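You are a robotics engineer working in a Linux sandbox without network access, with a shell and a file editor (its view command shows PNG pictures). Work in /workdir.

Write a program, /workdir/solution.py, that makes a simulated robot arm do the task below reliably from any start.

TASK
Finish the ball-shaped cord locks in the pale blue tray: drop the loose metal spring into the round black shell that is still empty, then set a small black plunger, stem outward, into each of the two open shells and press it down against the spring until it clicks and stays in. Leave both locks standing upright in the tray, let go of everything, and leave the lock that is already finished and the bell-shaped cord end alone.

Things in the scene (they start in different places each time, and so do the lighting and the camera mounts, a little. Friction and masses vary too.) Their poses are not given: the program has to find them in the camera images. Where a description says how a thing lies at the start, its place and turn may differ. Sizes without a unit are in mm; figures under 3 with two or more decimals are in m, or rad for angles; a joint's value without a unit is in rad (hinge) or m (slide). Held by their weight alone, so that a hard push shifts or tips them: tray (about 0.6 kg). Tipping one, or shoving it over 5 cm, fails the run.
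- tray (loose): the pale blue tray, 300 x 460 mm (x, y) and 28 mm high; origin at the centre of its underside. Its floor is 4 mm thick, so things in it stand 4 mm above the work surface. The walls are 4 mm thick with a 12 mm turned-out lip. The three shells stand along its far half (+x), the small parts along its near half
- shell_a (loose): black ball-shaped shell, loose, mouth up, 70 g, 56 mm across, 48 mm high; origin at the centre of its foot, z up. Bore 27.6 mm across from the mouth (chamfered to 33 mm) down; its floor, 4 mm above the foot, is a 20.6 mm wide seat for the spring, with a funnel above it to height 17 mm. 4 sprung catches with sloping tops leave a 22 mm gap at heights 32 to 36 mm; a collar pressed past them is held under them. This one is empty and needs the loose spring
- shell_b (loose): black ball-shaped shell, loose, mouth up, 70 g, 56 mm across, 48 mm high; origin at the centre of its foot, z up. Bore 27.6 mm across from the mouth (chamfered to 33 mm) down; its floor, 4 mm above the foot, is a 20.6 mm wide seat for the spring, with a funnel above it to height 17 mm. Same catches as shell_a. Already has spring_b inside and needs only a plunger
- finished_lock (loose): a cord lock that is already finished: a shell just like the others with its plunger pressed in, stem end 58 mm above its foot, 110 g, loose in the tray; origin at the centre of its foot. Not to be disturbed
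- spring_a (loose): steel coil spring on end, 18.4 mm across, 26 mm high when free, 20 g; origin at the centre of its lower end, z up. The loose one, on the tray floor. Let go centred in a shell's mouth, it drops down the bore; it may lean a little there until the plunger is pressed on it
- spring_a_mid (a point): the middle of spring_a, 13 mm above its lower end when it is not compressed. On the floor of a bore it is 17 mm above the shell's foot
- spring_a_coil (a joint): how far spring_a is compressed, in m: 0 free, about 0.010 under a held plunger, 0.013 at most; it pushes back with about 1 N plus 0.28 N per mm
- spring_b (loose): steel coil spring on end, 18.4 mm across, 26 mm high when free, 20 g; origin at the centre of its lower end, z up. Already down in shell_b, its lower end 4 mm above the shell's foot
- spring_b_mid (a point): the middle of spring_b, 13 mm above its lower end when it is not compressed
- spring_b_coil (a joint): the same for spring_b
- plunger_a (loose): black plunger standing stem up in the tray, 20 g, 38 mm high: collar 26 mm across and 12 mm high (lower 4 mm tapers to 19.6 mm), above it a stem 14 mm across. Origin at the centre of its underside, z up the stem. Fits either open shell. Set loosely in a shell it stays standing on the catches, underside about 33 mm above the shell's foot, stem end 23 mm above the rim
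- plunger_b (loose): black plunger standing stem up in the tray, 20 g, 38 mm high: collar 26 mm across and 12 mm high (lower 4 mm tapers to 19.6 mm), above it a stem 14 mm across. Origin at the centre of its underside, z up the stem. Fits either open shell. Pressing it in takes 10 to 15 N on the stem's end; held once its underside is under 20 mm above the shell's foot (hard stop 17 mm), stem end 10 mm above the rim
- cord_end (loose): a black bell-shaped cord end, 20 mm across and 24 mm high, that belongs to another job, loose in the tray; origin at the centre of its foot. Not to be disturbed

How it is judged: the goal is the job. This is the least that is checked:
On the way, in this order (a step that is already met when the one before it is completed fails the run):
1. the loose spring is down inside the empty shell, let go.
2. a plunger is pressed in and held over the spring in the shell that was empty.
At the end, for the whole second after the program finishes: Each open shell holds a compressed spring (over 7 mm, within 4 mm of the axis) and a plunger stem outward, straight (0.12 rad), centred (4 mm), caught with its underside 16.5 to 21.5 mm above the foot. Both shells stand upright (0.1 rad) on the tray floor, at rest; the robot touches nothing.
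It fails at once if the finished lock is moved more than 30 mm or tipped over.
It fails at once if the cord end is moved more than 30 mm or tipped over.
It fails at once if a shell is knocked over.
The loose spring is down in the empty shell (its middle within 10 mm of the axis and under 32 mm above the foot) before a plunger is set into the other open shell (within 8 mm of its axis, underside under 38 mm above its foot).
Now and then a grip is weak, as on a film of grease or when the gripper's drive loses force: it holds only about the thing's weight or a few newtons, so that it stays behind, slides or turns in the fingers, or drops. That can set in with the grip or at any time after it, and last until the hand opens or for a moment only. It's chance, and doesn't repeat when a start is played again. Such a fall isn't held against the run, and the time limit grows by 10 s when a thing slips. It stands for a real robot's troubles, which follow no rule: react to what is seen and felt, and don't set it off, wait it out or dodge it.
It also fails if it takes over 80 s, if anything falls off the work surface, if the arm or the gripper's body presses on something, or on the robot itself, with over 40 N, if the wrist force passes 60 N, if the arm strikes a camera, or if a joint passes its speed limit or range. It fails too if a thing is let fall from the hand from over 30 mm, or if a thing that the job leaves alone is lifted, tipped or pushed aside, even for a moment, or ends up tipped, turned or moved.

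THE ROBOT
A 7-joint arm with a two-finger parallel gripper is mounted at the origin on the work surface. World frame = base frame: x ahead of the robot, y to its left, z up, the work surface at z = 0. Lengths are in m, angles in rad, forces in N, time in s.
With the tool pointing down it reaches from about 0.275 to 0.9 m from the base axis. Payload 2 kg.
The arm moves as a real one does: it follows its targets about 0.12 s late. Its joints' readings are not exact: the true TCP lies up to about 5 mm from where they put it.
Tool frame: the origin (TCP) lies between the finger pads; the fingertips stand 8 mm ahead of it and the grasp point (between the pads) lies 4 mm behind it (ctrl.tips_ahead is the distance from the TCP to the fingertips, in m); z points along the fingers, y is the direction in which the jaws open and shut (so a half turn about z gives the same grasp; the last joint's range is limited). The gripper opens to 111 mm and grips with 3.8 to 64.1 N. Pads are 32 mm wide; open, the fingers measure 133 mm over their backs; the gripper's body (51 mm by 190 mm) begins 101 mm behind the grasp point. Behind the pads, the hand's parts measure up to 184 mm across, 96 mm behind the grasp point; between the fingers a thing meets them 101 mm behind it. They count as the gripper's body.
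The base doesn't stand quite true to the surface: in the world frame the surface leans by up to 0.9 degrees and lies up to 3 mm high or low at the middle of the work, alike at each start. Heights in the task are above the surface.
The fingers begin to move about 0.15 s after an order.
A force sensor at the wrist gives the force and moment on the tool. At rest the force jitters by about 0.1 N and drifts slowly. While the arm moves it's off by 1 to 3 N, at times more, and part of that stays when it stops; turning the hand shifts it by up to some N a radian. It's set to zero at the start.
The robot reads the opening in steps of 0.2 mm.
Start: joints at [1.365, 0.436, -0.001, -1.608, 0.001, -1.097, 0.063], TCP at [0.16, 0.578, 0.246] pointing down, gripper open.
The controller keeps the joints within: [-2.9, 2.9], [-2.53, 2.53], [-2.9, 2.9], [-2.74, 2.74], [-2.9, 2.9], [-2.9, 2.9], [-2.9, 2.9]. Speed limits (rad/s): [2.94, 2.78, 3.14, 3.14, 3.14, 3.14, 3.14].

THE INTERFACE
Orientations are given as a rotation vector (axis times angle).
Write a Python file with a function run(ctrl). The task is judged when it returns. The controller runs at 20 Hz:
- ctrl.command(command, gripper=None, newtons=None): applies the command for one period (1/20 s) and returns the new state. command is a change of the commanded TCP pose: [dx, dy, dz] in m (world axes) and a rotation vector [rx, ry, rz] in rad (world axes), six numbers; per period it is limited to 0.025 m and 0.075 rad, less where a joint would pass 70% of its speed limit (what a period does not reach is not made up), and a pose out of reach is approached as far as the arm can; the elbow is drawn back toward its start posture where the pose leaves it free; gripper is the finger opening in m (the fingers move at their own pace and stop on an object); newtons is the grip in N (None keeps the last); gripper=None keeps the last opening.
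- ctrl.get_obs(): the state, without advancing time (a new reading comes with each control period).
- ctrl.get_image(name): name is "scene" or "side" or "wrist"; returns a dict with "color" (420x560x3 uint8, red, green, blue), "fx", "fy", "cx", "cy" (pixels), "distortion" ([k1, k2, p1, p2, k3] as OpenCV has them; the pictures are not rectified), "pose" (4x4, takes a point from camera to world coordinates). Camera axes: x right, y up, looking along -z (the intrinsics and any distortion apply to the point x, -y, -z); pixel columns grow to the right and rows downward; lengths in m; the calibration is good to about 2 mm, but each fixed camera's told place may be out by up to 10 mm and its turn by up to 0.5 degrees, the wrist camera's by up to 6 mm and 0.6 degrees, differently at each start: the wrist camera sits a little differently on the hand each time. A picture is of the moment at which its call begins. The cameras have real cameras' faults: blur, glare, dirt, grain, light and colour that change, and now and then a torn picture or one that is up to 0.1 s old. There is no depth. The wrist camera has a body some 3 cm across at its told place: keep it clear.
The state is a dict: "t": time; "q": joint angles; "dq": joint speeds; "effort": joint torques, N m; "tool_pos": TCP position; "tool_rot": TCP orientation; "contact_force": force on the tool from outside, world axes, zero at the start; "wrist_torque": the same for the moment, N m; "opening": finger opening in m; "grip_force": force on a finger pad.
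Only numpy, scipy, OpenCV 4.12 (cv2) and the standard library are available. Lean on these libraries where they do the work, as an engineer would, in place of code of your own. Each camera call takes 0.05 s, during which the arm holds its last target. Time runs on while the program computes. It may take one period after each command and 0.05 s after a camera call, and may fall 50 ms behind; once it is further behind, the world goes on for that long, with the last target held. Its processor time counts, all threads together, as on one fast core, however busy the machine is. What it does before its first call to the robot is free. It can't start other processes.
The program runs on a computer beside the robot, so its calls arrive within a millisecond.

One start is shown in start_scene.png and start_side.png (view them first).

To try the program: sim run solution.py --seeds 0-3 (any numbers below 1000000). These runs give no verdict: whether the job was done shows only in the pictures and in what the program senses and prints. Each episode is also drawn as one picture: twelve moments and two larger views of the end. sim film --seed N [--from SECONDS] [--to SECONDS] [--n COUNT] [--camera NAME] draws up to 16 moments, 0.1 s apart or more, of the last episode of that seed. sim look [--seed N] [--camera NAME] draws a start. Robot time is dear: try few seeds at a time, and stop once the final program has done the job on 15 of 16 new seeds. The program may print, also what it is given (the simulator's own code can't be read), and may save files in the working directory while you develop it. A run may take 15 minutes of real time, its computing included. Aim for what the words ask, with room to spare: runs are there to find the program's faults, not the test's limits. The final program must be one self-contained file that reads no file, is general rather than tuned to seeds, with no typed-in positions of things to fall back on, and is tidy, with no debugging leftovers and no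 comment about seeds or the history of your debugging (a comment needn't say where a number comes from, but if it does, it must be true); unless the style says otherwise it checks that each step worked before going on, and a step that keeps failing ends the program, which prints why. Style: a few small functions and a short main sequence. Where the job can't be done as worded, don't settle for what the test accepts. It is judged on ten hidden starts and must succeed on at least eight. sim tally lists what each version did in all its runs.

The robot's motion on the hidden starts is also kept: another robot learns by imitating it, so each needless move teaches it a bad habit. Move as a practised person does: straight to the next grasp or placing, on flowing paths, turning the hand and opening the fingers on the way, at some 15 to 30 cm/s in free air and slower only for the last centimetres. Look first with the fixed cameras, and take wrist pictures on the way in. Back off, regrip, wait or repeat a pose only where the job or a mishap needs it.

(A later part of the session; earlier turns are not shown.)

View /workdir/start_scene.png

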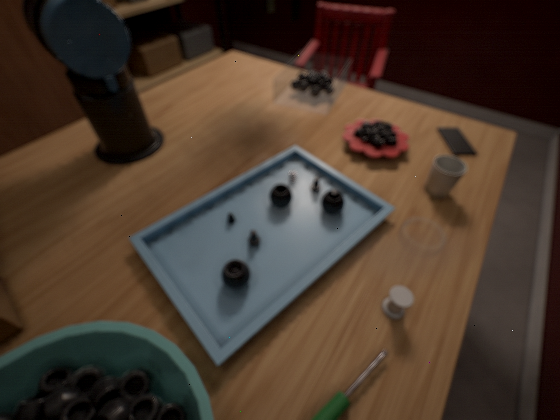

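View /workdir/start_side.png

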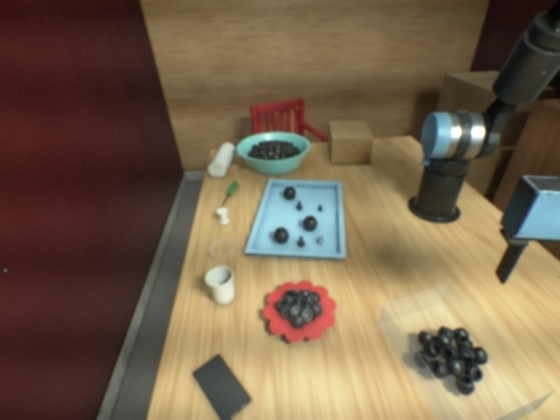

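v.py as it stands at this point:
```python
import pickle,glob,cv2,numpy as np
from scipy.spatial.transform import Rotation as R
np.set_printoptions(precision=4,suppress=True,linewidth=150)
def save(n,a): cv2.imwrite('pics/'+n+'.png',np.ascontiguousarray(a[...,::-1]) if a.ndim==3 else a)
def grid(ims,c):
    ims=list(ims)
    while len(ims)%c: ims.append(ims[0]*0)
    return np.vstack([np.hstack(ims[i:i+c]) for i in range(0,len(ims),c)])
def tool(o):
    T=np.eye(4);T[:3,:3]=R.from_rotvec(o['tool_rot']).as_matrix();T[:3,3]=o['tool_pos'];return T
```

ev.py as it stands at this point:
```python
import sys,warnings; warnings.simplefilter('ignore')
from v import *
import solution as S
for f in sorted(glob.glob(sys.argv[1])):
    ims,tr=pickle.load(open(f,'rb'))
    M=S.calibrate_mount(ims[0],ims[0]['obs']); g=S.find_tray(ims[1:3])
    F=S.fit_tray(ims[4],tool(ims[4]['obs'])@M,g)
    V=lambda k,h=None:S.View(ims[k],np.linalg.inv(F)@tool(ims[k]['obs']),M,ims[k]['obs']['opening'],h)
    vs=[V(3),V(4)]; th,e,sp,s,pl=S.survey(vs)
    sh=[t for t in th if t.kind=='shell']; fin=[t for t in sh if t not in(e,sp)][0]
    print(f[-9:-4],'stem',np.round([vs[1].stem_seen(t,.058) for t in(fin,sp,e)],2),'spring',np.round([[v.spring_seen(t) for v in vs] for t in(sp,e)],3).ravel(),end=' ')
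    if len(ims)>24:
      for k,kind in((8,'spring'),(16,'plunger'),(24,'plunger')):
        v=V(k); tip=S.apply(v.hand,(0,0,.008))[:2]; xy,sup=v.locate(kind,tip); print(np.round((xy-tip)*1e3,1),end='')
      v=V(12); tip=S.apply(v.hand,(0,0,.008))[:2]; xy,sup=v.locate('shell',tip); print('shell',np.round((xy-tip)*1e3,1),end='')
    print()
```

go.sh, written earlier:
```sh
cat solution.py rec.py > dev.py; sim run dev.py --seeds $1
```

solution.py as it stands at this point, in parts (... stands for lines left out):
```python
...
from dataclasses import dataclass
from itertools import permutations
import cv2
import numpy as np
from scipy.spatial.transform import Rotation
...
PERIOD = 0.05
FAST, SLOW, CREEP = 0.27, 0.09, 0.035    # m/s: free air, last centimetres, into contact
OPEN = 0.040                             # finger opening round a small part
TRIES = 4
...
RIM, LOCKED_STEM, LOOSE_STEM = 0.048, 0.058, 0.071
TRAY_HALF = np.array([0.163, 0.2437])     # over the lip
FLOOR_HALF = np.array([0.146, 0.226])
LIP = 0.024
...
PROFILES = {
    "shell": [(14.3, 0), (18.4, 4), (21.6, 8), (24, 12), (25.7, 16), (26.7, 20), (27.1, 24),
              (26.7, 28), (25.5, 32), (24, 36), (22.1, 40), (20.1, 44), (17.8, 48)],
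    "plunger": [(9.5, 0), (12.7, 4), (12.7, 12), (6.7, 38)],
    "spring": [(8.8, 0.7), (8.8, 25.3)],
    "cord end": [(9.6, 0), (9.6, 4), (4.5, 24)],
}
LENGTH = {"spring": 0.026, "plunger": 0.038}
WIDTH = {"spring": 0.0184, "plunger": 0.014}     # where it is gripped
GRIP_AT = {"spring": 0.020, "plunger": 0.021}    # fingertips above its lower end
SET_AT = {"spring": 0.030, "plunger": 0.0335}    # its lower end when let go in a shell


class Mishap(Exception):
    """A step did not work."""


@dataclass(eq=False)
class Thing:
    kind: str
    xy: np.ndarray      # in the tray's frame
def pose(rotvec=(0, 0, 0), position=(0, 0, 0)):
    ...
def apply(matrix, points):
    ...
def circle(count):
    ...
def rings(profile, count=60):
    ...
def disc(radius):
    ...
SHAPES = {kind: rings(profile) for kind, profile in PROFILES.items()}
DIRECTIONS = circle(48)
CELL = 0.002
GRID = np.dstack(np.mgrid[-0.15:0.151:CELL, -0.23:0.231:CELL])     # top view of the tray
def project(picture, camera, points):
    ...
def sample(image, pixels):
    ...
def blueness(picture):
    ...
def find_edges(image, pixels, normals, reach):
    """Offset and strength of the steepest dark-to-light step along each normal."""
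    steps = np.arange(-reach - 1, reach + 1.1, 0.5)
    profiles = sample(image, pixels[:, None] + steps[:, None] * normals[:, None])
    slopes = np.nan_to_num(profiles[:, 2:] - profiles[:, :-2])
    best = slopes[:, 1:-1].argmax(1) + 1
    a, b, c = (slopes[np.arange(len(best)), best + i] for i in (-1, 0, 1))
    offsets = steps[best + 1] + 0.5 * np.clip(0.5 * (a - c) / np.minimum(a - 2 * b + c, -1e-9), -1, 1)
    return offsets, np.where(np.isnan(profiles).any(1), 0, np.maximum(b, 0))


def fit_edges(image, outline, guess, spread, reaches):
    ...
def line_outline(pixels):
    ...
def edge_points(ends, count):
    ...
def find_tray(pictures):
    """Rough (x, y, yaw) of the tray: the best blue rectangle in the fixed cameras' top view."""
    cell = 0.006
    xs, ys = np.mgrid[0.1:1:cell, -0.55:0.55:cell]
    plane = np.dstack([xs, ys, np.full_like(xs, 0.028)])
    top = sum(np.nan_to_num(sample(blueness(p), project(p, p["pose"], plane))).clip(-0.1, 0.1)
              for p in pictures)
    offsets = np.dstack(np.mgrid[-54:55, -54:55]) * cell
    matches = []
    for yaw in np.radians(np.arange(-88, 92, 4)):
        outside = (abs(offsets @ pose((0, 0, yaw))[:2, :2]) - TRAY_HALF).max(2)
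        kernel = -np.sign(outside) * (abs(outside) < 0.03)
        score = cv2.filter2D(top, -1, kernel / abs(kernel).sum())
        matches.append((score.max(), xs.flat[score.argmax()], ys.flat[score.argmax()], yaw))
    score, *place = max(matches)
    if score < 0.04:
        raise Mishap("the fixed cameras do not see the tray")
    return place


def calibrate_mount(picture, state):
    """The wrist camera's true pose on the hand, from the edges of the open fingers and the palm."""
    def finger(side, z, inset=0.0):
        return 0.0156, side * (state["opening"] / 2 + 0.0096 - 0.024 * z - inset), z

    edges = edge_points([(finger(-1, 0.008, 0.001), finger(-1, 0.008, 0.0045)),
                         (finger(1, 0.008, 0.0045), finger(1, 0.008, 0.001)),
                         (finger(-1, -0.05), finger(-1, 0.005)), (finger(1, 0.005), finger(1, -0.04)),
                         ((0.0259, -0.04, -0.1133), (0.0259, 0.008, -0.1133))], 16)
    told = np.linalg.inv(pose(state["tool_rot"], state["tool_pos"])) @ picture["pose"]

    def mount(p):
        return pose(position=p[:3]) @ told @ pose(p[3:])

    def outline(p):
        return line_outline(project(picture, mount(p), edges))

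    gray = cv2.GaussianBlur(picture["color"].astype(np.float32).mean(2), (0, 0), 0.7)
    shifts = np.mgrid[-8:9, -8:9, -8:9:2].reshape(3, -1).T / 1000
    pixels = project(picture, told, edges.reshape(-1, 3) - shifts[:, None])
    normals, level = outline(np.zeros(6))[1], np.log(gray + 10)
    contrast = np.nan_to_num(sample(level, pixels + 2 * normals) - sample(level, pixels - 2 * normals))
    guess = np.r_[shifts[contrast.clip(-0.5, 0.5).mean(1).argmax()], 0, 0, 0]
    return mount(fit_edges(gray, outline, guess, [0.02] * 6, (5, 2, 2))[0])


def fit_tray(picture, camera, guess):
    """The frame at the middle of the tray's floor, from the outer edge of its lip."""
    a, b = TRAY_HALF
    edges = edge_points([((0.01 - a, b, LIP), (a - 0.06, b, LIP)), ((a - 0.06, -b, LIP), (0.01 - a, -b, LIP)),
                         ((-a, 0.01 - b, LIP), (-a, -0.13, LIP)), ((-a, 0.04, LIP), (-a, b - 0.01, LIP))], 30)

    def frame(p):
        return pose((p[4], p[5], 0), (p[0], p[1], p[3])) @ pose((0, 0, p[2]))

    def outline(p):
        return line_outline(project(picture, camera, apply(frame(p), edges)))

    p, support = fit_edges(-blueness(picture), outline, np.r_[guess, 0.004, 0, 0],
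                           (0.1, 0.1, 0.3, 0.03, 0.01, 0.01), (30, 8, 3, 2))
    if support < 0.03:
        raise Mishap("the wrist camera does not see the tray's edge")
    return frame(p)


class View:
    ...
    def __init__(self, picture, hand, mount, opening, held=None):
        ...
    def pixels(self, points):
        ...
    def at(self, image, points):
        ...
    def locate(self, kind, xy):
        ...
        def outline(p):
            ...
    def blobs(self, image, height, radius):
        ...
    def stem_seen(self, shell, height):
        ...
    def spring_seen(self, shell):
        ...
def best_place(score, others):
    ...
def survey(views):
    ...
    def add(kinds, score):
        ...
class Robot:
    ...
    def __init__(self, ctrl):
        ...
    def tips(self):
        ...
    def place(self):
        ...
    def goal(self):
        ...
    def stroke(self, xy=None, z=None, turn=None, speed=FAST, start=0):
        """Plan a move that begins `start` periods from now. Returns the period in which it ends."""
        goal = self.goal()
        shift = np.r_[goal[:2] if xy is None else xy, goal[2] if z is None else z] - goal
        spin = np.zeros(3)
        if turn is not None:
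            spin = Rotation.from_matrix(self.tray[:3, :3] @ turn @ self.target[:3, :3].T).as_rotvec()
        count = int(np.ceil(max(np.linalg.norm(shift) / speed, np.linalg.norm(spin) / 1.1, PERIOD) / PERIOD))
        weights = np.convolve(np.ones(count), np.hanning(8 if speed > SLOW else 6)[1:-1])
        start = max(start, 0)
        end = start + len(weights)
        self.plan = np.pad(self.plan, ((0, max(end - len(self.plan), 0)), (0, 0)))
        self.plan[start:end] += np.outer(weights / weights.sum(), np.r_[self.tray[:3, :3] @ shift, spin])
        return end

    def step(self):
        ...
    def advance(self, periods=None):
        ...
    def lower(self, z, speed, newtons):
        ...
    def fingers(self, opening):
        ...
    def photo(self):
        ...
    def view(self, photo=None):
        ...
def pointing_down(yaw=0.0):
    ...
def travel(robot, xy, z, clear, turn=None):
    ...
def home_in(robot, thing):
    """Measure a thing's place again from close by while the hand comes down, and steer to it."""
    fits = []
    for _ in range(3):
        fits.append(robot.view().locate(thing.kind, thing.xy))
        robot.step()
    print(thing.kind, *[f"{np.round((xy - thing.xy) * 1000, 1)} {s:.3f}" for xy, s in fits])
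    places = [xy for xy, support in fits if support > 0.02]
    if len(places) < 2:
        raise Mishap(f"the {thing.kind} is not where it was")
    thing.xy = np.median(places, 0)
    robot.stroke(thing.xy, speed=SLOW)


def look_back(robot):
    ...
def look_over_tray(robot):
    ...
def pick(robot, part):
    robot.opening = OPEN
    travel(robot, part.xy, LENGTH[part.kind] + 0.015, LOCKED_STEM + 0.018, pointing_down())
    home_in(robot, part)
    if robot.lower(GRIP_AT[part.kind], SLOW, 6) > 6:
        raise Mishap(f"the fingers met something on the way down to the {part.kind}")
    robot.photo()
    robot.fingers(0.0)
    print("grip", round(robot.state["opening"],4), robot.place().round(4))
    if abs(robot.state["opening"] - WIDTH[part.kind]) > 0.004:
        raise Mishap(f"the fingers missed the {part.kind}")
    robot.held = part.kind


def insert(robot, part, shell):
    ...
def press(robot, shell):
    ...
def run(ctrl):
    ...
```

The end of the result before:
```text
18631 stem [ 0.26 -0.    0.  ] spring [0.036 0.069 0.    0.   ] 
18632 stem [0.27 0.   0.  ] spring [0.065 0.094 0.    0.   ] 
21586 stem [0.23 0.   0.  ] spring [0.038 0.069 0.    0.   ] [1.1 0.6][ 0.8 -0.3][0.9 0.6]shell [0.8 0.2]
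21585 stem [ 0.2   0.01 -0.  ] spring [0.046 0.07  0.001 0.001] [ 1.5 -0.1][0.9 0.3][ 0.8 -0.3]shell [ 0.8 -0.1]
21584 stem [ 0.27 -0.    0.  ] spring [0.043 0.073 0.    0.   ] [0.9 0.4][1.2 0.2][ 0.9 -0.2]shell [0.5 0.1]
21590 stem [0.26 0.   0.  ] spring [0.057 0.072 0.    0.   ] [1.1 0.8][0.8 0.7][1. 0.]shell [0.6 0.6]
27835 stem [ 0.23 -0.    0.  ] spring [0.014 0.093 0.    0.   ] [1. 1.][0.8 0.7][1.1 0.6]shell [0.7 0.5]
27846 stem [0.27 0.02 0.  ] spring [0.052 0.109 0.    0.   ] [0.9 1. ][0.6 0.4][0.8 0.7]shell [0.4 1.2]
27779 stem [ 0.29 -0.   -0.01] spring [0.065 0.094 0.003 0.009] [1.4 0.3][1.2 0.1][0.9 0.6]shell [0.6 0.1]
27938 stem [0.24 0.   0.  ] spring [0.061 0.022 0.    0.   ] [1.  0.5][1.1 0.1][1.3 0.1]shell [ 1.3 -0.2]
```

```bash
cd /workdir; cat > solution.py <<'E'
"""Finish two ball-shaped cord locks: the spring into the empty shell, then a plunger into each.

The fixed cameras find the tray. The wrist camera, calibrated on the fingers, measures the tray's
floor, tells the things apart and guides each approach. Places are in the tray's frame, whose
origin is the middle of its floor.
"""
from dataclasses import dataclass
from itertools import permutations

import cv2
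import numpy as np
from scipy.spatial.transform import Rotation

cv2.setNumThreads(1)

PERIOD = 0.05
FAST, SLOW = 0.27, 0.09     # m/s: in free air, over the last centimetres
OPEN = 0.040                # finger opening round a small part
TRIES = 4

TRAY_HALF = np.array([0.163, 0.2437])    # over the lip, as the wrist camera sees it
FLOOR_HALF = np.array([0.146, 0.226])
LIP, RIM, LOCKED_STEM, LOOSE_STEM = 0.024, 0.048, 0.058, 0.071     # heights above the tray's floor
OVERVIEW = (-0.068, -0.023), 0.27        # fingertips' place from which the wrist camera sees every thing

# Outlines as the wrist camera sees them: (radius, height) in mm.
PROFILES = {
    "shell": [(14.3, 0), (18.4, 4), (21.6, 8), (24, 12), (25.7, 16), (26.7, 20), (27.1, 24),
              (26.7, 28), (25.5, 32), (24, 36), (22.1, 40), (20.1, 44), (17.8, 48)],
    "plunger": [(9.5, 0), (12.7, 4), (12.7, 12), (6.7, 12), (6.7, 38)],
    "spring": [(8.8, 0.7), (8.8, 25.3)],
    "cord end": [(9.6, 0), (9.6, 4), (4.5, 24)],
}
RADIUS = {"spring": 0.0092, "plunger": 0.013, "cord end": 0.010, "shell": 0.028}
LENGTH = {"spring": 0.026, "plunger": 0.038, "cord end": 0.024, "shell": LOCKED_STEM}
WIDTH = {"spring": 0.0165, "plunger": 0.0135}         # opening of the fingers that hold it
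GRIP_AT = {"spring": 0.0195, "plunger": 0.021}        # fingertips above its lower end
LYING_GRIP_AT = {"spring": 0.014, "plunger": 0.0255}  # the same, along one that has fallen over
SET_AT = {"spring": 0.030, "plunger": 0.0335}         # its lower end when it is let go in a shell
SHORT_BY = {"spring": 0.003, "plunger": 0.010}        # stopped higher than this, it is not in the bore


class Mishap(Exception):
    """A step did not work."""


@dataclass(eq=False)
class Thing:
    kind: str
    xy: np.ndarray


# ---------------------------------------------------------------- geometry

def pose(rotvec=(0, 0, 0), position=(0, 0, 0)):
    matrix = np.eye(4)
    matrix[:3, :3], matrix[:3, 3] = Rotation.from_rotvec(rotvec).as_matrix(), position
    return matrix


def apply(matrix, points):
    return np.asarray(points) @ matrix[:3, :3].T + matrix[:3, 3]


def circle(count):
    angles = np.linspace(0, 2 * np.pi, count, endpoint=False)
    return np.c_[np.cos(angles), np.sin(angles)]


def rings(profile, xy=(0, 0), count=60):
    """Points on circles of (radius, height) in mm round an upright axis, shaped (ring, point, 3)."""
    return np.array([np.c_[r * circle(count), np.full(count, z)] for r, z in profile]) / 1000 + np.r_[xy, 0]


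def disc(radius):
    return cv2.getStructuringElement(cv2.MORPH_ELLIPSE, (2 * radius + 1, 2 * radius + 1))


def pointing_down(yaw=0.0, lean=(0, 0, 0)):
    return (Rotation.from_rotvec(lean) * Rotation.from_euler("xz", (np.pi, yaw))).as_matrix()


def fingers_shape(opening):
    """Points on the two fingers, in tool axes from the middle of their tips, shaped (finger, point, 3)."""
    x, y, z = np.mgrid[-0.016:0.016:5j, 0:1:2j, -0.108:0:19j].reshape(3, -1)
    return np.array([np.c_[x, side * (opening / 2 + y * (0.0095 - 0.027 * z)), z] for side in (-1, 1)])


def clearance(xy, z, turn, opening, others):
    """The gap between the fingers in this pose and the tray's walls or the other things."""
    points = fingers_shape(opening).reshape(-1, 3) @ turn.T + np.r_[xy, z]
    gaps = [np.maximum((FLOOR_HALF - abs(points[:, :2])).min(1), points[:, 2] - LIP)]
    gaps += [np.maximum(np.linalg.norm(points[:, :2] - other.xy, axis=1) - RADIUS[other.kind],
                        points[:, 2] - LENGTH[other.kind]) for other in others]
    return np.min(gaps)


SHAPES = {kind: rings(profile) for kind, profile in PROFILES.items()}
DIRECTIONS = circle(48)
CELL = 0.002
GRID = np.dstack(np.mgrid[-0.15:0.151:CELL, -0.23:0.231:CELL])     # top view of the tray


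def lying_shape(kind, heading):
    """The rings of a part on its side, its middle over the origin and its top end toward heading."""
    dip = 0.22 if kind == "plunger" else 0.0     # a plunger rests on its collar and its stem's end
    points = apply(pose(np.cross((0, 0, 1), np.r_[heading, 0]) * (np.pi / 2 + dip)),
                   SHAPES[kind] - (0, 0, LENGTH[kind] / 2))
    return points - (0, 0, points[..., 2].min())


# ---------------------------------------------------------------- fitting models to pictures

def project(picture, camera, points):
    local = (np.asarray(points) - camera[:3, 3]) @ camera[:3, :3]
    x, y = -local[..., 0] / local[..., 2], local[..., 1] / local[..., 2]
    k1, k2, p1, p2, k3 = picture["distortion"]
    r = x * x + y * y
    k = 1 + r * (k1 + r * (k2 + r * k3))
    return np.stack([picture["fx"] * (x * k + 2 * p1 * x * y + p2 * (r + 2 * x * x)) + picture["cx"],
                     picture["fy"] * (y * k + 2 * p2 * x * y + p1 * (r + 2 * y * y)) + picture["cy"]], -1)


def sample(image, pixels):
    return cv2.remap(image, pixels.astype(np.float32), None, cv2.INTER_LINEAR, borderValue=np.nan)


def silhouette(size, blocks):
    """A mask of the convex hulls of some sets of pixels."""
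    mask = np.zeros(size, np.uint8)
    for block in blocks:
        cv2.fillConvexPoly(mask, cv2.convexHull(block.reshape(-1, 2).round().astype(np.int32)), 1)
    return mask


def blueness(picture):
    color = cv2.GaussianBlur(picture["color"].astype(np.float32), (0, 0), 0.7)
    return (color[..., 2] - color[..., 0]) / (color[..., 2] + color[..., 0] + 20)


def find_edges(image, pixels, normals, reach):
    """Offset and strength of the steepest dark-to-light step along each normal."""
    steps = np.arange(-reach - 1, reach + 1.1, 0.5)
    profiles = sample(image, pixels[:, None] + steps[:, None] * normals[:, None])
    slopes = np.nan_to_num(profiles[:, 2:] - profiles[:, :-2])
    best = slopes[:, 1:-1].argmax(1) + 1
    a, b, c = (slopes[np.arange(len(best)), best + i] for i in (-1, 0, 1))
    offsets = steps[best + 1] + 0.5 * np.clip(0.5 * (a - c) / np.minimum(a - 2 * b + c, -1e-9), -1, 1)
    return offsets, np.where(np.isnan(profiles).any(1), 0, np.maximum(b, 0))


def fit_edges(image, outline, guess, spread, reaches):
    """Robust fit of outline(p) -> (pixels, outward normals). Returns p and how well edges support it."""
    p, spread = np.array(guess, float), np.array(spread)
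    for reach in reaches:
        pixels, normals = outline(p)
        offsets, strength = find_edges(image, pixels, normals, reach)
        jac = np.stack([((outline(p + d / 1000)[0] - pixels) * normals).sum(1) * 1000
                        for d in np.diag(spread)], 1)
        weights = trust = np.minimum(strength / (np.percentile(strength, 75) + 1e-6), 1)
        for scale in (reach / 2, reach / 4, 0.5, 0.5):
            step = np.linalg.solve((jac.T * weights) @ jac + np.eye(len(p)),
                                   (jac.T * weights) @ offsets + (guess - p) / spread)
            misfit = offsets - jac @ step
            weights = trust / (1 + (misfit / scale) ** 2) ** 2
        p = p + step * spread
    return p, np.mean(strength * np.exp(-misfit ** 2))


def edge_points(ends, count):
    ends = np.array(ends)
    return np.linspace(ends[:, 0], ends[:, 1], count, axis=1)


def line_outline(pixels):
    """Points and left-hand normals of projected straight edges, which are shaped (edge, point, 2)."""
    along = pixels[:, -1] - pixels[:, 0]
    normals = along[:, ::-1] * (1, -1) / np.linalg.norm(along, axis=1)[:, None]
    return pixels.reshape(-1, 2), np.repeat(normals, pixels.shape[1], 0)


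def find_tray(pictures):
    """Rough (x, y, yaw) of the tray: the best blue rectangle in the fixed cameras' top view."""
    cell = 0.006
    xs, ys = np.mgrid[0.1:1:cell, -0.55:0.55:cell]
    plane = np.dstack([xs, ys, np.full_like(xs, 0.028)])
    top = sum(np.nan_to_num(sample(blueness(p), project(p, p["pose"], plane))).clip(-0.1, 0.1)
              for p in pictures)
    offsets = np.dstack(np.mgrid[-54:55, -54:55]) * cell
    matches = []
    for yaw in np.radians(np.arange(-88, 92, 4)):
        outside = (abs(offsets @ pose((0, 0, yaw))[:2, :2]) - TRAY_HALF).max(2)
        kernel = -np.sign(outside) * (abs(outside) < 0.03)
        score = cv2.filter2D(top, -1, kernel / abs(kernel).sum())
        matches.append((score.max(), xs.flat[score.argmax()], ys.flat[score.argmax()], yaw))
    score, *place = max(matches)
    if score < 0.04:
        raise Mishap("the fixed cameras do not see the tray")
    return place


def calibrate_mount(picture, hand, opening):
    """The wrist camera's true pose on the hand, from the edges of the open fingers and the palm."""
    def finger(side, z, inset=0.0):
        return 0.0156, side * (opening / 2 + 0.0096 - 0.024 * z - inset), z

    def mount(p):
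        return pose(position=p[:3]) @ told @ pose(p[3:])

    def outline(p):
        return line_outline(project(picture, mount(p), edges))

    told = np.linalg.inv(hand) @ picture["pose"]
    edges = edge_points([(finger(-1, 0.008, 0.001), finger(-1, 0.008, 0.0045)),
                         (finger(1, 0.008, 0.0045), finger(1, 0.008, 0.001)),
                         (finger(-1, -0.05), finger(-1, 0.005)), (finger(1, 0.005), finger(1, -0.04)),
                         ((0.0259, -0.04, -0.1133), (0.0259, 0.008, -0.1133))], 16)
    gray = cv2.GaussianBlur(picture["color"].astype(np.float32).mean(2), (0, 0), 0.7)
    shifts = np.mgrid[-8:9, -8:9, -8:9:2].reshape(3, -1).T / 1000
    pixels = project(picture, told, edges.reshape(-1, 3) - shifts[:, None])
    normals, level = outline(np.zeros(6))[1], np.log(gray + 10)
    contrast = np.nan_to_num(sample(level, pixels + 2 * normals) - sample(level, pixels - 2 * normals))
    guess = np.r_[shifts[contrast.clip(-0.5, 0.5).mean(1).argmax()], 0, 0, 0]
    p, support = fit_edges(gray, outline, guess, [0.02] * 6, (5, 2, 2))
    if support < 0.08 * gray.mean() or abs(p[:3]).max() > 0.009 or abs(p[3:]).max() > 0.02:
        raise Mishap("the wrist camera does not see the fingers clearly")
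    return mount(p)


def fit_tray(picture, camera, guess):
    """The tray's frame, from the outer edge of its lip."""
    def frame(p):
        return pose((p[4], p[5], 0), (p[0], p[1], p[3])) @ pose((0, 0, p[2]))

    def outline(p):
        return line_outline(project(picture, camera, apply(frame(p), edges)))

    a, b = TRAY_HALF
    edges = edge_points([((0.01 - a, b, LIP), (a - 0.06, b, LIP)), ((a - 0.06, -b, LIP), (0.01 - a, -b, LIP)),
                         ((-a, 0.01 - b, LIP), (-a, -0.13, LIP)), ((-a, 0.04, LIP), (-a, b - 0.01, LIP))], 30)
    p, support = fit_edges(-blueness(picture), outline, np.r_[guess, 0.004, 0, 0],
                           (0.1, 0.1, 0.3, 0.03, 0.01, 0.01), (30, 8, 3, 2))
    if support < 0.03 or abs(p[3] - 0.004) > 0.012:
        raise Mishap("the wrist camera does not see the tray's edge")
    return frame(p)


class View:
    """A wrist picture from a camera pose in the tray's frame, as maps in which each material stands out."""

    def __init__(self, picture, camera):
        self.picture, self.camera = picture, camera
        color = picture["color"].astype(np.float32)
        light = cv2.GaussianBlur(color[..., 1] + color[..., 2], (0, 0), 0.7)
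        floor = cv2.resize(light, None, fx=0.125, fy=0.125, interpolation=cv2.INTER_AREA)
        floor = cv2.blur(cv2.morphologyEx(floor, cv2.MORPH_CLOSE, np.ones((19, 19))), (5, 5))
        floor = cv2.resize(floor, light.shape[::-1]) + 1
        red = cv2.GaussianBlur(color[..., 0], (0, 0), 0.5) * 2 / floor
        tint = cv2.GaussianBlur(color[..., 2] - color[..., 0], (0, 0), 0.7) * 4 / floor
        self.shade = light / floor                                      # black things are low
        self.glint = cv2.morphologyEx(red, cv2.MORPH_TOPHAT, disc(2))   # thin bright lines are high
        self.wire = self.glint + cv2.morphologyEx(red, cv2.MORPH_BLACKHAT, disc(2))     # all thin lines
        self.steel = cv2.morphologyEx(tint - self.wire / 2, cv2.MORPH_OPEN, disc(4))    # a whole coil is low

    def pixels(self, points):
        return project(self.picture, self.camera, points)

    def blank(self, blocks, margin=2):
        """Leave these convex solids out of all further looking."""
        hidden = cv2.dilate(silhouette(self.shade.shape, map(self.pixels, blocks)), disc(margin)) > 0
        for image in (self.shade, self.glint, self.wire, self.steel):
            image[hidden] = np.nan

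    def top(self, image, places, height):
        """The picture laid on a level plane, with what is not seen filled in."""
        top = sample(image, self.pixels(np.dstack([places, np.full(places.shape[:2], height)])))
        return np.nan_to_num(top, nan=np.nanmedian(top))

    def spot(self, kind):
        """The place in the tray that looks most like such a thing, or None."""
        image, height, radius, least = {"shell": (-self.shade, 0.024, 0.027, 0.2),
                                        "spring": (self.wire, 0.013, 0.010, 0.03),
                                        "plunger": (-self.shade, 0.010, 0.011, 0.2)}[kind]
        distance = np.hypot(*np.mgrid[-20:21, -20:21]) * CELL
        inner, outer = distance < radius, abs(distance - radius - 0.005) < 0.003
        score = cv2.filter2D(self.top(image, GRID, height), -1, inner / inner.sum() - outer / outer.sum())
        score[(abs(GRID) > FLOOR_HALF - 0.008).any(2)] = 0
        return GRID.reshape(-1, 2)[score.argmax()] if score.max() > least else None

    def locate(self, kind, xy):
        """Fit the outline of a thing standing near xy. Returns its place and how well it fits."""
        def outline(p):
            pixels = self.pixels(SHAPES[kind].reshape(-1, 3) + np.r_[p, 0])
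            return pixels[(pixels @ DIRECTIONS.T).argmax(0)], DIRECTIONS
        return fit_edges(self.steel if kind == "spring" else self.shade, outline, xy, (0.01, 0.01), (7, 3, 2))

    def posture(self, kind, xy):
        """Match a fallen part's outline near xy. Returns its middle, and its heading unless it stands."""
        cell, height, eye = 0.0005, 0.010, self.camera[:3, 3]
        places = xy + np.dstack(np.mgrid[-90:91, -90:91][::-1]) * cell
        top = -self.top(self.steel if kind == "spring" else self.shade, places, height)
        matches = []
        for heading in [None, *circle(48)]:
            points = (SHAPES[kind] if heading is None else lying_shape(kind, heading)) + np.r_[xy, 0]
            flat = points + (eye - points) * (height - points[..., 2:]) / (eye[2] - points[..., 2:])
            cells = (flat[..., :2] - xy) / cell + 56
            template = silhouette((113, 113), [cells[i:i + 2] for i in range(len(cells) - 1)])
            _, score, _, at = cv2.minMaxLoc(cv2.matchTemplate(top, np.float32(template), cv2.TM_CCOEFF_NORMED))
            matches.append((score, xy + (np.array(at) - 34) * cell, heading))
        return max(matches, key=lambda match: match[0])[1:]

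    def stem_seen(self, shell, height):
        """How much brighter than its surroundings a stem's end at this height in the shell is."""
        shades = sample(self.shade, self.pixels(rings([(r, height * 1000) for r in (4, 5.5, 8.5, 10)], shell.xy)))
        steps = np.nan_to_num(shades[:2].mean(0) - shades[2:].mean(0))
        return np.mean(np.minimum(steps, np.percentile(steps, 60)))

    def spring_seen(self, shell):
        """How much the top coil of a seated spring glints, where it shows through the shell's mouth."""
        points, eye = rings([(r, 29) for r in (8.3, 7.3, 9.3, 1, 3, 5)], shell.xy), self.camera[:3, 3]
        at_rim = points[0] + (eye - points[0]) * (RIM - 0.029) / (eye[2] - 0.029)
        shown = np.linalg.norm(at_rim[:, :2] - shell.xy, axis=1) < 0.012
        glints = np.nan_to_num(sample(self.glint, self.pixels(points)))
        return np.sum(glints[:3].max(0)[shown] - np.median(glints[3:])) / max(shown.sum(), 1)


def survey(views):
    """Tell the things apart. Returns those to leave alone, the open shells (empty one first), spring, plungers."""
    view = views[-1]

    def find(kind):
        xy = view.spot(kind)
        if xy is None:
            raise Mishap(f"a {kind} is missing from the tray")
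        likeness = view.locate(kind, xy)[1] - view.locate("cord end", xy)[1]
        thing = Thing(kind, view.locate(kind, xy)[0])
        marks[thing] = dict(likeness=likeness, stem=view.stem_seen(thing, LOCKED_STEM),
                            spring=np.mean([v.spring_seen(thing) for v in views]))
        view.blank([SHAPES[kind] + np.r_[thing.xy, 0]], margin=4)
        return thing

    marks = {}
    *shells, finished = sorted((find("shell") for _ in range(3)), key=lambda thing: marks[thing]["stem"])
    shells.sort(key=lambda thing: marks[thing]["spring"])
    spring = find("spring")
    cord_end, *plungers = sorted((find("plunger") for _ in range(3)), key=lambda thing: marks[thing]["likeness"])
    cord_end.kind = "cord end"
    if marks[shells[1]]["spring"] < marks[shells[0]]["spring"] + 0.005:
        raise Mishap("cannot tell which shell is empty")
    return [finished, cord_end], shells, spring, plungers


# ---------------------------------------------------------------- moving

class Robot:
    """Moves the middle of the fingertips in the tray's frame by smooth strokes, which may overlap."""

    def __init__(self, ctrl):
        self.ctrl, self.state = ctrl, ctrl.get_obs()
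        self.mount = retry(lambda: calibrate_mount(*self.photo()))
        self.tray = np.eye(4)
        self.target = self.tips()       # world pose last sent
        self.plan = np.zeros((0, 6))    # changes still to send, one row for each period
        self.opening, self.held = None, None

    def tips(self):
        return pose(self.state["tool_rot"], self.state["tool_pos"]) @ pose(position=(0, 0, self.ctrl.tips_ahead))

    def place(self):
        return apply(np.linalg.inv(self.tray), self.tips()[:3, 3])

    def goal(self):
        return apply(np.linalg.inv(self.tray), self.target[:3, 3] + self.plan[:, :3].sum(0))

    def stroke(self, xy=None, z=None, turn=None, speed=FAST, start=0):
        """Plan a move that begins `start` periods from now. Returns the period in which it ends."""
        goal = self.goal()
        shift = np.r_[goal[:2] if xy is None else xy, goal[2] if z is None else z] - goal
        spin = np.zeros(3)
        if turn is not None:
            spin = Rotation.from_matrix(self.tray[:3, :3] @ turn @ self.target[:3, :3].T).as_rotvec()
        count = int(np.ceil(max(np.linalg.norm(shift) / speed, np.linalg.norm(spin), PERIOD) / PERIOD))
        weights = np.convolve(np.ones(count), np.hanning(8 if speed > SLOW else 6)[1:-1])
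        end = start + len(weights)
        self.plan = np.pad(self.plan, ((0, max(end - len(self.plan), 0)), (0, 0)))
        self.plan[start:end] += np.outer(weights / weights.sum(), np.r_[self.tray[:3, :3] @ shift, spin])
        return end

    def step(self):
        change, self.plan = self.plan[:1].sum(0), self.plan[1:]
        axis = self.target[:3, 2].copy()
        self.target[:3, :3] = pose(change[3:])[:3, :3] @ self.target[:3, :3]
        self.target[:3, 3] += change[:3]
        swing = (self.target[:3, 2] - axis) * self.ctrl.tips_ahead
        self.state = self.ctrl.command(np.r_[change[:3] - swing, change[3:]], self.opening, 20.0)
        if self.held and self.state["opening"] < WIDTH[self.held] - 0.005:
            lost, self.held = self.held, None
            self.plan = self.plan[:4] * np.array([[0.8], [0.6], [0.4], [0.2]])[:len(self.plan)]
            raise Mishap(f"the {lost} slipped out of the fingers")

    def advance(self, periods=None):
        for _ in range(len(self.plan) if periods is None else periods):
            self.step()

    def settle(self):
        """Finish the plan, and take over the arm's own pose if it could not keep up."""
        self.advance(len(self.plan) + 4)
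        if np.linalg.norm(self.tips()[:3, 3] - self.target[:3, 3]) > 0.004:
            self.advance(4)
            self.target = self.tips()

    def lower(self, z, speed, newtons, zero=None):
        """Go down to z, or until something pushes back this hard. Returns whether something did."""
        self.stroke(z=z, speed=speed)
        zero = self.state["contact_force"][2] if zero is None else zero
        for _ in range(len(self.plan) + 2):
            self.step()
            if self.state["contact_force"][2] - zero > newtons:
                self.plan = np.r_[self.tips()[:3, 3] - self.target[:3, 3], 0, 0, 0][None]
                self.step()
                return True
        return False

    def fingers(self, opening):
        """Open or shut the fingers and wait until they have all but stopped."""
        self.opening, self.held = opening, None
        self.advance(4)
        for _ in range(30):
            before = self.state["opening"]
            self.step()
            if abs(self.state["opening"] - before) < 0.002:
                break

    def grip(self, kind):
        self.fingers(0.0)
        if abs(self.state["opening"] - WIDTH[kind]) > 0.003:
            raise Mishap(f"the fingers missed the {kind}")
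        self.held = kind

    def photo(self):
        state = self.ctrl.get_obs()
        return self.ctrl.get_image("wrist"), pose(state["tool_rot"], state["tool_pos"]), state["opening"]

    def view(self, photo=None):
        """A view of the tray, with the hand and what it holds blanked out."""
        picture, hand, opening = photo or self.photo()
        hand = np.linalg.inv(self.tray) @ hand
        blocks = [*fingers_shape(opening), np.mgrid[-0.02:0.03:2j, -0.1:0.1:2j, -0.113:-0.108:2j].reshape(3, -1).T]
        if self.held:
            blocks.append(SHAPES[self.held] * (1, 1, -1) + (0, 0, GRIP_AT[self.held]))
        view = View(picture, hand @ self.mount)
        view.blank([apply(hand, block + (0, 0, self.ctrl.tips_ahead)) for block in blocks])
        return view


def retry(step):
    for _ in range(TRIES - 1):
        try:
            return step()
        except Mishap as mishap:
            print(f"Trying again: {mishap}")
    return step()


def travel(robot, xy, z, turn=None):
    """Rise clear of all things, cross and come down to z in one arc. Returns as the crossing ends."""
    clear = LOCKED_STEM + (LENGTH[robot.held] + 0.004 if robot.held else 0.018)
    if robot.goal()[2] < clear:
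        robot.stroke(z=clear)
    still_to_rise = np.cumsum(robot.plan[::-1, 2])
    end = robot.stroke(xy, max(clear, z), turn, start=np.sum(still_to_rise > 0.02))
    robot.stroke(z=z, speed=SLOW, start=end - 3)
    robot.advance(end)


def home_in(robot, thing):
    """Measure a thing's place again from close by while the hand comes down, and steer to it."""
    fits = []
    for _ in range(3):
        fits.append(robot.view().locate(thing.kind, thing.xy))
        robot.step()
    places = [xy for xy, support in fits if support > 0.5 * max(fit[1] for fit in fits) > 0.008]
    if not places:
        raise Mishap(f"the {thing.kind} is not where it was")
    thing.xy = np.median(places, 0)
    robot.stroke(thing.xy, speed=SLOW)


def lift_off(robot):
    """Start up from a shell with the fingers opening, and return a view of it taken on the way."""
    robot.stroke(z=0.090, speed=0.15)
    robot.step()
    robot.opening = OPEN
    robot.advance(6)
    return robot.view()


# ---------------------------------------------------------------- after a mishap

def set_down(robot, part, xy, z, turn):
    """Stand the part that is in the hand on the tray's floor."""
    travel(robot, xy, z + 0.02, turn)
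    robot.settle()
    robot.lower(z - 0.002, 0.025, 2.5)
    robot.fingers(WIDTH[part.kind] + 0.016)
    part.xy = np.array(xy)


def stand_up(robot, part, heading, others):
    """Grip a lying part with the hand leaning one way, and set it down with the hand leaning the other."""
    plans = []
    for way in ([heading, -heading] if part.kind == "spring" else [heading]):
        xy = part.xy + way * (LYING_GRIP_AT[part.kind] - LENGTH[part.kind] / 2)
        lean = np.cross((0, 0, 1), np.r_[way, 0]) * np.pi / 4
        yaw = (np.arctan2(way[1], way[0]) + np.pi / 2) % np.pi - np.pi / 2
        plans.append((clearance(xy, 0.013, pointing_down(yaw, lean), robot.opening, others), xy, yaw, lean))
    room, xy, yaw, lean = max(plans, key=lambda plan: plan[0])
    if room < 0.001:
        raise Mishap(f"the {part.kind} lies where the fingers cannot get round it")
    travel(robot, xy, 0.04, pointing_down(yaw, lean))
    robot.settle()
    robot.stroke(xy, turn=pointing_down(yaw, lean), speed=SLOW)
    robot.lower(0.0125, 0.04, 3)
    robot.grip(part.kind)
    upright, z = pointing_down(yaw, -lean), LYING_GRIP_AT[part.kind]
    free = max(GRID[20:-20:10, 25:-25:10].reshape(-1, 2), key=lambda place:
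               min(clearance(place, z, upright, OPEN, others), clearance(place, z, upright, 0, others), 0.02)
               - 0.03 * np.linalg.norm(place - xy))
    set_down(robot, part, free, z, upright)


def look_from(robot, xy, z=0.10):
    """A view with the camera straight above xy."""
    travel(robot, xy - robot.mount[:2, 3] * (1, -1), z, pointing_down())
    robot.settle()
    return robot.view()


def recover(robot, part, shell, others):
    """Get the part back to standing on the floor with its place known. Returns True if it is in the shell."""
    if robot.held:
        set_down(robot, part, part.xy, GRIP_AT[part.kind], pointing_down())
    robot.opening = OPEN
    here = robot.place()[:2]
    for xy, z in ((here, 0.10), (OVERVIEW[0] + robot.mount[:2, 3] * (1, -1), OVERVIEW[1])):
        view = look_from(robot, xy, z)
        shell.xy = max((shell.xy, 0.04), view.locate("shell", shell.xy), key=lambda fit: fit[1])[0]
        if part.kind == "spring" and view.spring_seen(shell) > 0.025:
            return True
        if part.kind == "plunger" and max(view.stem_seen(shell, z) for z in (LOCKED_STEM, LOOSE_STEM)) > 0.06:
            travel(robot, shell.xy, LOOSE_STEM + 0.005)
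            return True
        view.blank([SHAPES[other.kind] + np.r_[other.xy, 0] for other in others], margin=5)
        found = view.spot(part.kind)
        if found is not None:
            break
    else:
        raise Mishap(f"the {part.kind} is nowhere to be seen in the tray")
    if np.linalg.norm(found - view.camera[:2, 3]) > 0.05 or z > 0.10:
        view = look_from(robot, found)
        view.blank([SHAPES[other.kind] + np.r_[other.xy, 0] for other in others])
    part.xy, heading = view.posture(part.kind, found)
    if heading is not None:
        stand_up(robot, part, heading, others)
        return recover(robot, part, shell, others)
    return False


# ---------------------------------------------------------------- the job

def look_over_tray(robot):
    """Find the tray with the fixed cameras, move in over it and find the things with the wrist camera."""
    def look():
        photos = [robot.photo() for _ in range(2)]
        picture, hand, _ = photos[-1]
        robot.tray = fit_tray(picture, hand @ robot.mount, (x, y, yaw))
        return survey([robot.view(photo) for photo in photos])

    x, y, yaw = retry(lambda: find_tray([robot.ctrl.get_image(name) for name in ("scene", "side")]))
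    robot.tray, robot.opening = pose((0, 0, yaw), (x, y, 0.004)), OPEN
    robot.advance(robot.stroke(*OVERVIEW, pointing_down()) + 2)
    return retry(look)


def shortest_order(plungers, shells):
    """Pair plungers with shells for the least travel, setting out from the first shell."""
    def length(pairs):
        path = [shells[0].xy] + [thing.xy for pair in pairs for thing in pair]
        return np.linalg.norm(np.diff(path, axis=0), axis=1).sum()
    return min((list(zip(p, s)) for p in permutations(plungers) for s in permutations(shells)), key=length)


def pick(robot, part, others):
    grip = GRIP_AT[part.kind]
    turn = max((pointing_down(yaw) for yaw in np.radians([0, 20, -20, 40, -40, 60, -60, 90])),
               key=lambda turn: min(clearance(part.xy, grip, turn, OPEN, others), 0.008))
    robot.opening = OPEN
    travel(robot, part.xy, LENGTH[part.kind] + 0.012, turn)
    home_in(robot, part)
    if robot.lower(grip, SLOW, 6):
        raise Mishap(f"the fingers met something on the way down to the {part.kind}")
    robot.grip(part.kind)


def insert(robot, part, shell):
    grip = GRIP_AT[part.kind]
    travel(robot, shell.xy, RIM + grip + 0.008, pointing_down())
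    home_in(robot, shell)
    robot.lower(SET_AT[part.kind] + grip, 0.06, 4)
    if robot.place()[2] > SET_AT[part.kind] + grip + SHORT_BY[part.kind]:
        raise Mishap(f"the {part.kind} does not go into the shell")
    robot.fingers(WIDTH[part.kind] + 0.012)


def press(robot, shell):
    """Push the stem's end down to the hard stop with the fingers shut, and see that it stays down."""
    robot.advance(robot.stroke(z=LOOSE_STEM + 0.005) - 2)
    robot.fingers(0.0)
    zero = robot.state["contact_force"][2]
    robot.stroke(z=LOCKED_STEM - 0.001, speed=0.04)
    stopped = robot.lower(0.051, 0.008, 12, zero)
    depth = robot.place()[2]
    view = lift_off(robot)
    print("DBG", stopped, round(depth, 4), np.round([view.stem_seen(shell, z) for z in np.arange(0.052, 0.075, 0.003)], 2))
    if not stopped or depth > LOCKED_STEM:
        raise Mishap("the plunger did not go down to its stop")


def fit_part(robot, part, shell, others):
    """Put a part into a shell and check it, starting over from where it is if that goes wrong."""
    def attempt():
        if next(first, False) or not recover(robot, part, shell, others):
            pick(robot, part, others)
            insert(robot, part, shell)
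            if part.kind == "spring" and lift_off(robot).spring_seen(shell) < 0.02:
                raise Mishap("the spring does not show in the shell")
        if part.kind == "plunger":
            press(robot, shell)

    first = iter([True])
    retry(attempt)


def run(ctrl):
    try:
        robot = Robot(ctrl)
        left_alone, shells, spring, plungers = look_over_tray(robot)
        things = [*left_alone, *shells, spring, *plungers]
        for part, shell in [(spring, shells[0]), *shortest_order(plungers, shells)]:
            things.remove(part)
            fit_part(robot, part, shell, things)
        robot.settle()
        print("Both locks are finished.")
    except Mishap as mishap:
        print(f"Stopped: {mishap}")
E
cat > ev.py <<'E'
import sys,warnings,time
from v import *
import solution as S
class C:
    tips_ahead=.008
for f in sorted(glob.glob(sys.argv[1])):
    ims,tr=pickle.load(open(f,'rb'))
    ph=lambda k:(ims[k],tool(ims[k]['obs']),ims[k]['obs']['opening'])
    r=S.Robot.__new__(S.Robot); r.ctrl=C; r.held=None
    sup=[]; fe=S.fit_edges
    def spy(*a): x=fe(*a); sup.append(x[1]); return x
    S.fit_edges=spy
    r.mount=S.calibrate_mount(*ph(0)); g=S.find_tray(ims[1:3]); t=time.time()
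    r.tray=S.fit_tray(ims[4],tool(ims[4]['obs'])@r.mount,g); S.fit_edges=fe
    la,sh,s,pl=S.survey([r.view(ph(3)),r.view(ph(4))]); t=time.time()-t
    vs=[r.view(ph(3)),r.view(ph(4))]
    print(f[-9:-4],'%.3f'%t,'sup %.2f %.2f'%(sup[0]/ims[0]['color'].mean(),sup[1]),'stem',np.round([vs[1].stem_seen(t,.058) for t in(la[0],*sh)],2),'spring',np.round([[v.spring_seen(t) for v in vs] for t in sh],3).ravel(),
      'like',np.round([vs[1].locate('plunger',t.xy)[1]-vs[1].locate('cord end',t.xy)[1] for t in (la[1],*pl)],2))
E
python3 ev.py 'd/r_*'; python3 -c "
from v import *
import solution as S
ims,tr=pickle.load(open('d/r_222310_27779.pkl','rb'))
class C: tips_ahead=.008
ph=lambda k:(ims[k],tool(ims[k]['obs']),ims[k]['obs']['opening'])
r=S.Robot.__new__(S.Robot); r.ctrl=C; r.held=None; r.tray=np.eye(4); r.mount=S.calibrate_mount(*ph(0))
o=[]
for k,h in((4,None),(11,'spring'),(19,'plunger')):
  r.held=h;v=r.view(ph(k));a=ims[k]['color'].copy();a[np.isnan(v.shade),0]=200;o.append(a)
save('a',grid(o,3))"
```

View /workdir/pics/a.png

```text
18631 0.088 sup 0.33 0.18 stem [ 0.21 -0.06 -0.01] spring [0.    0.    0.035 0.068] like [-0.11  0.1   0.14]
18632 0.087 sup 0.49 0.18 stem [ 0.25 -0.   -0.01] spring [0.    0.    0.065 0.095] like [-0.12  0.09  0.12]
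21586 0.085 sup 0.39 0.16 stem [ 0.19 -0.02 -0.01] spring [0.    0.    0.038 0.068] like [-0.13  0.07  0.12]
21585 0.083 sup 0.38 0.16 stem [ 0.16 -0.03 -0.  ] spring [0.001 0.001 0.046 0.07 ] like [-0.15  0.06  0.13]
21584 0.085 sup 0.33 0.17 stem [ 0.22 -0.06 -0.01] spring [0.    0.    0.043 0.072] like [-0.1   0.09  0.14]
21590 0.083 sup 0.33 0.18 stem [ 0.2  -0.   -0.03] spring [0.    0.    0.056 0.072] like [-0.1   0.12  0.13]
27835 0.085 sup 0.37 0.18 stem [ 0.2  -0.03 -0.01] spring [0.    0.    0.016 0.095] like [-0.12  0.07  0.12]
27846 0.089 sup 0.40 0.18 stem [ 0.22 -0.   -0.01] spring [0.    0.    0.053 0.109] like [-0.1   0.1   0.11]
27779 0.090 sup 0.39 0.16 stem [ 0.27 -0.05 -0.03] spring [0.003 0.009 0.065 0.095] like [-0.1   0.08  0.08]
27938 0.084 sup 0.43 0.20 stem [ 0.23 -0.   -0.  ] spring [0.    0.    0.06  0.024] like [-0.08  0.11  0.11]
```

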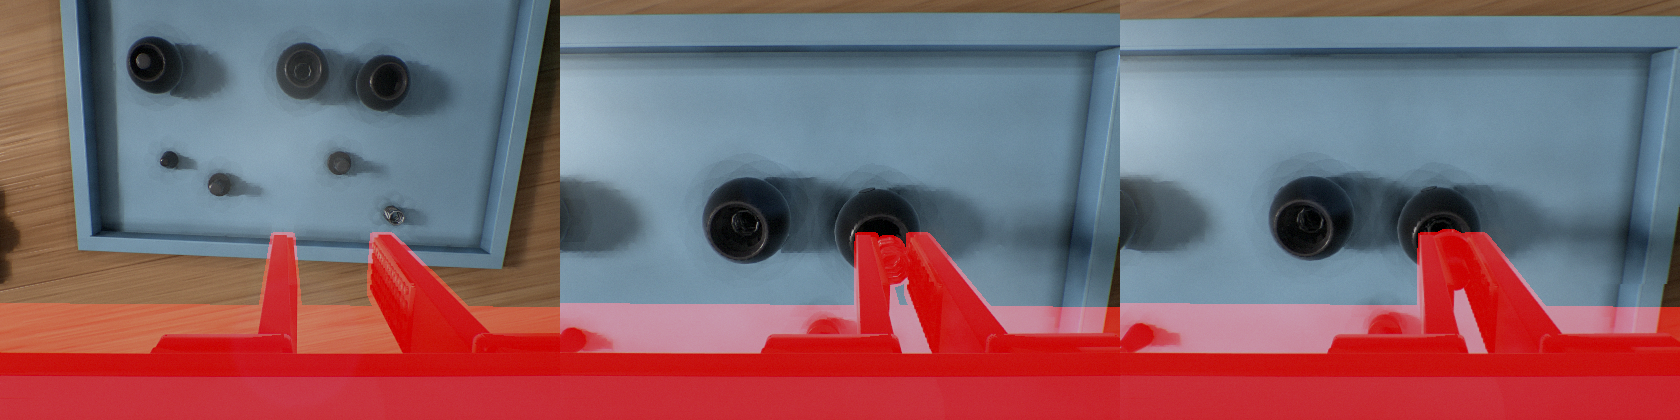

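```bash
cd /workdir; sed -i 's/np.mgrid\[-0.02:0.03:2j/np.mgrid[-0.02:0.026:2j/' solution.py; mkdir -p old; mv d/r_* old/; sh go.sh 13-16 | grep -v drawn
cat > inj.py <<'E'

_cmd=_Rec.command
def _command(s,c,g=None,n=None):
    o=s.c.get_obs(); d=s.__dict__
    holding=g==0 and o['grip_force']>10 and o['opening']>.008
    d['age']=d.get('age',0)+1 if holding else 0
    if d['age']==1: d['n']=d.get('n',0)+1
    if (d.get('n'),d['age']) in FAULTS: d['open']=3; d['w']=o['opening']+.002; print('inject',d['n'],round(o['t'],2))
    if d.get('open',0)>0: d['open']-=1; g=d['w']
    return _cmd(s,c,g,n)
_Rec.command=_command
E
cat > goi.sh <<'E'
(cat solution.py rec.py inj.py; echo "FAULTS=$2") > devi.py; sim run devi.py --seeds $1
E
sh goi.sh 17 '[(1,3),(3,6)]' | grep -v drawn
```

```text
seed 13: ran (22.52 s, 0.07 s of it while the program computed)
  peaks (forces smoothed over 0.04 s; joint_speed as a share of its limit): {'wrist_N': 24.32, 'joint_speed': 0.22}
  printed:
    DBG True 0.0534 [ 0.01  0.02  0.03  0.03  0.03 -0.02 -0.1  -0.21]
    DBG True 0.0532 [-0.01  0.    0.01  0.02  0.02 -0.02 -0.1  -0.21]
    Both locks are finished.
    d/r_222527_6995.pkl
seed 14: ran (23.57 s, 0.07 s of it while the program computed)
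  peaks (forces smoothed over 0.04 s; joint_speed as a share of its limit): {'wrist_N': 22.66, 'joint_speed': 0.21}
  printed:
    DBG True 0.0536 [ 0.05  0.05  0.06  0.06  0.04  0.   -0.1  -0.2 ]
    DBG True 0.054 [ 0.   -0.   -0.02 -0.04 -0.05 -0.06 -0.09 -0.16]
    Both locks are finished.
    d/r_222528_6996.pkl
seed 15: ran (23.07 s, 0.12 s of it while the program computed)
  peaks (forces smoothed over 0.04 s; joint_speed as a share of its limit): {'wrist_N': 21.13, 'joint_speed': 0.2}
  printed:
    DBG True 0.0534 [ 0.1   0.12  0.14  0.14  0.12  0.07 -0.02 -0.12]
    DBG True 0.053 [ 0.09  0.11  0.12  0.12  0.11  0.06 -0.03 -0.13]
    Both locks are finished.
    d/r_222526_6998.pkl
seed 16: ran (23.11 s, 0.06 s of it while the program computed)
  peaks (forces smoothed over 0.04 s; joint_speed as a share of its limit): {'wrist_N': 27.76, 'joint_speed': 0.23}
  printed:
    DBG True 0.0528 [ 0.13  0.13  0.13  0.11  0.07 -0.   -0.1  -0.19]
    DBG True 0.0538 [ 0.06  0.05  0.05  0.05  0.03 -0.02 -0.08 -0.14]
    Both locks are finished.
    d/r_222527_7000.pkl
4 run
seed 17: ran (43.57 s, 0.07 s of it while the program computed)
  peaks (forces smoothed over 0.04 s; joint_speed as a share of its limit): {'wrist_N': 5.36, 'joint_speed': 0.5}
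  printed:
    inject 1 5.67
    Trying again: the spring slipped out of the fingers
    inject 3 13.97
    Trying again: the plunger slipped out of the fingers
    Trying again: the fingers missed the plunger
    Trying again: the fingers missed the plunger
    Stopped: the fingers missed the plunger
    d/r_222564_15845.pkl
1 run
```

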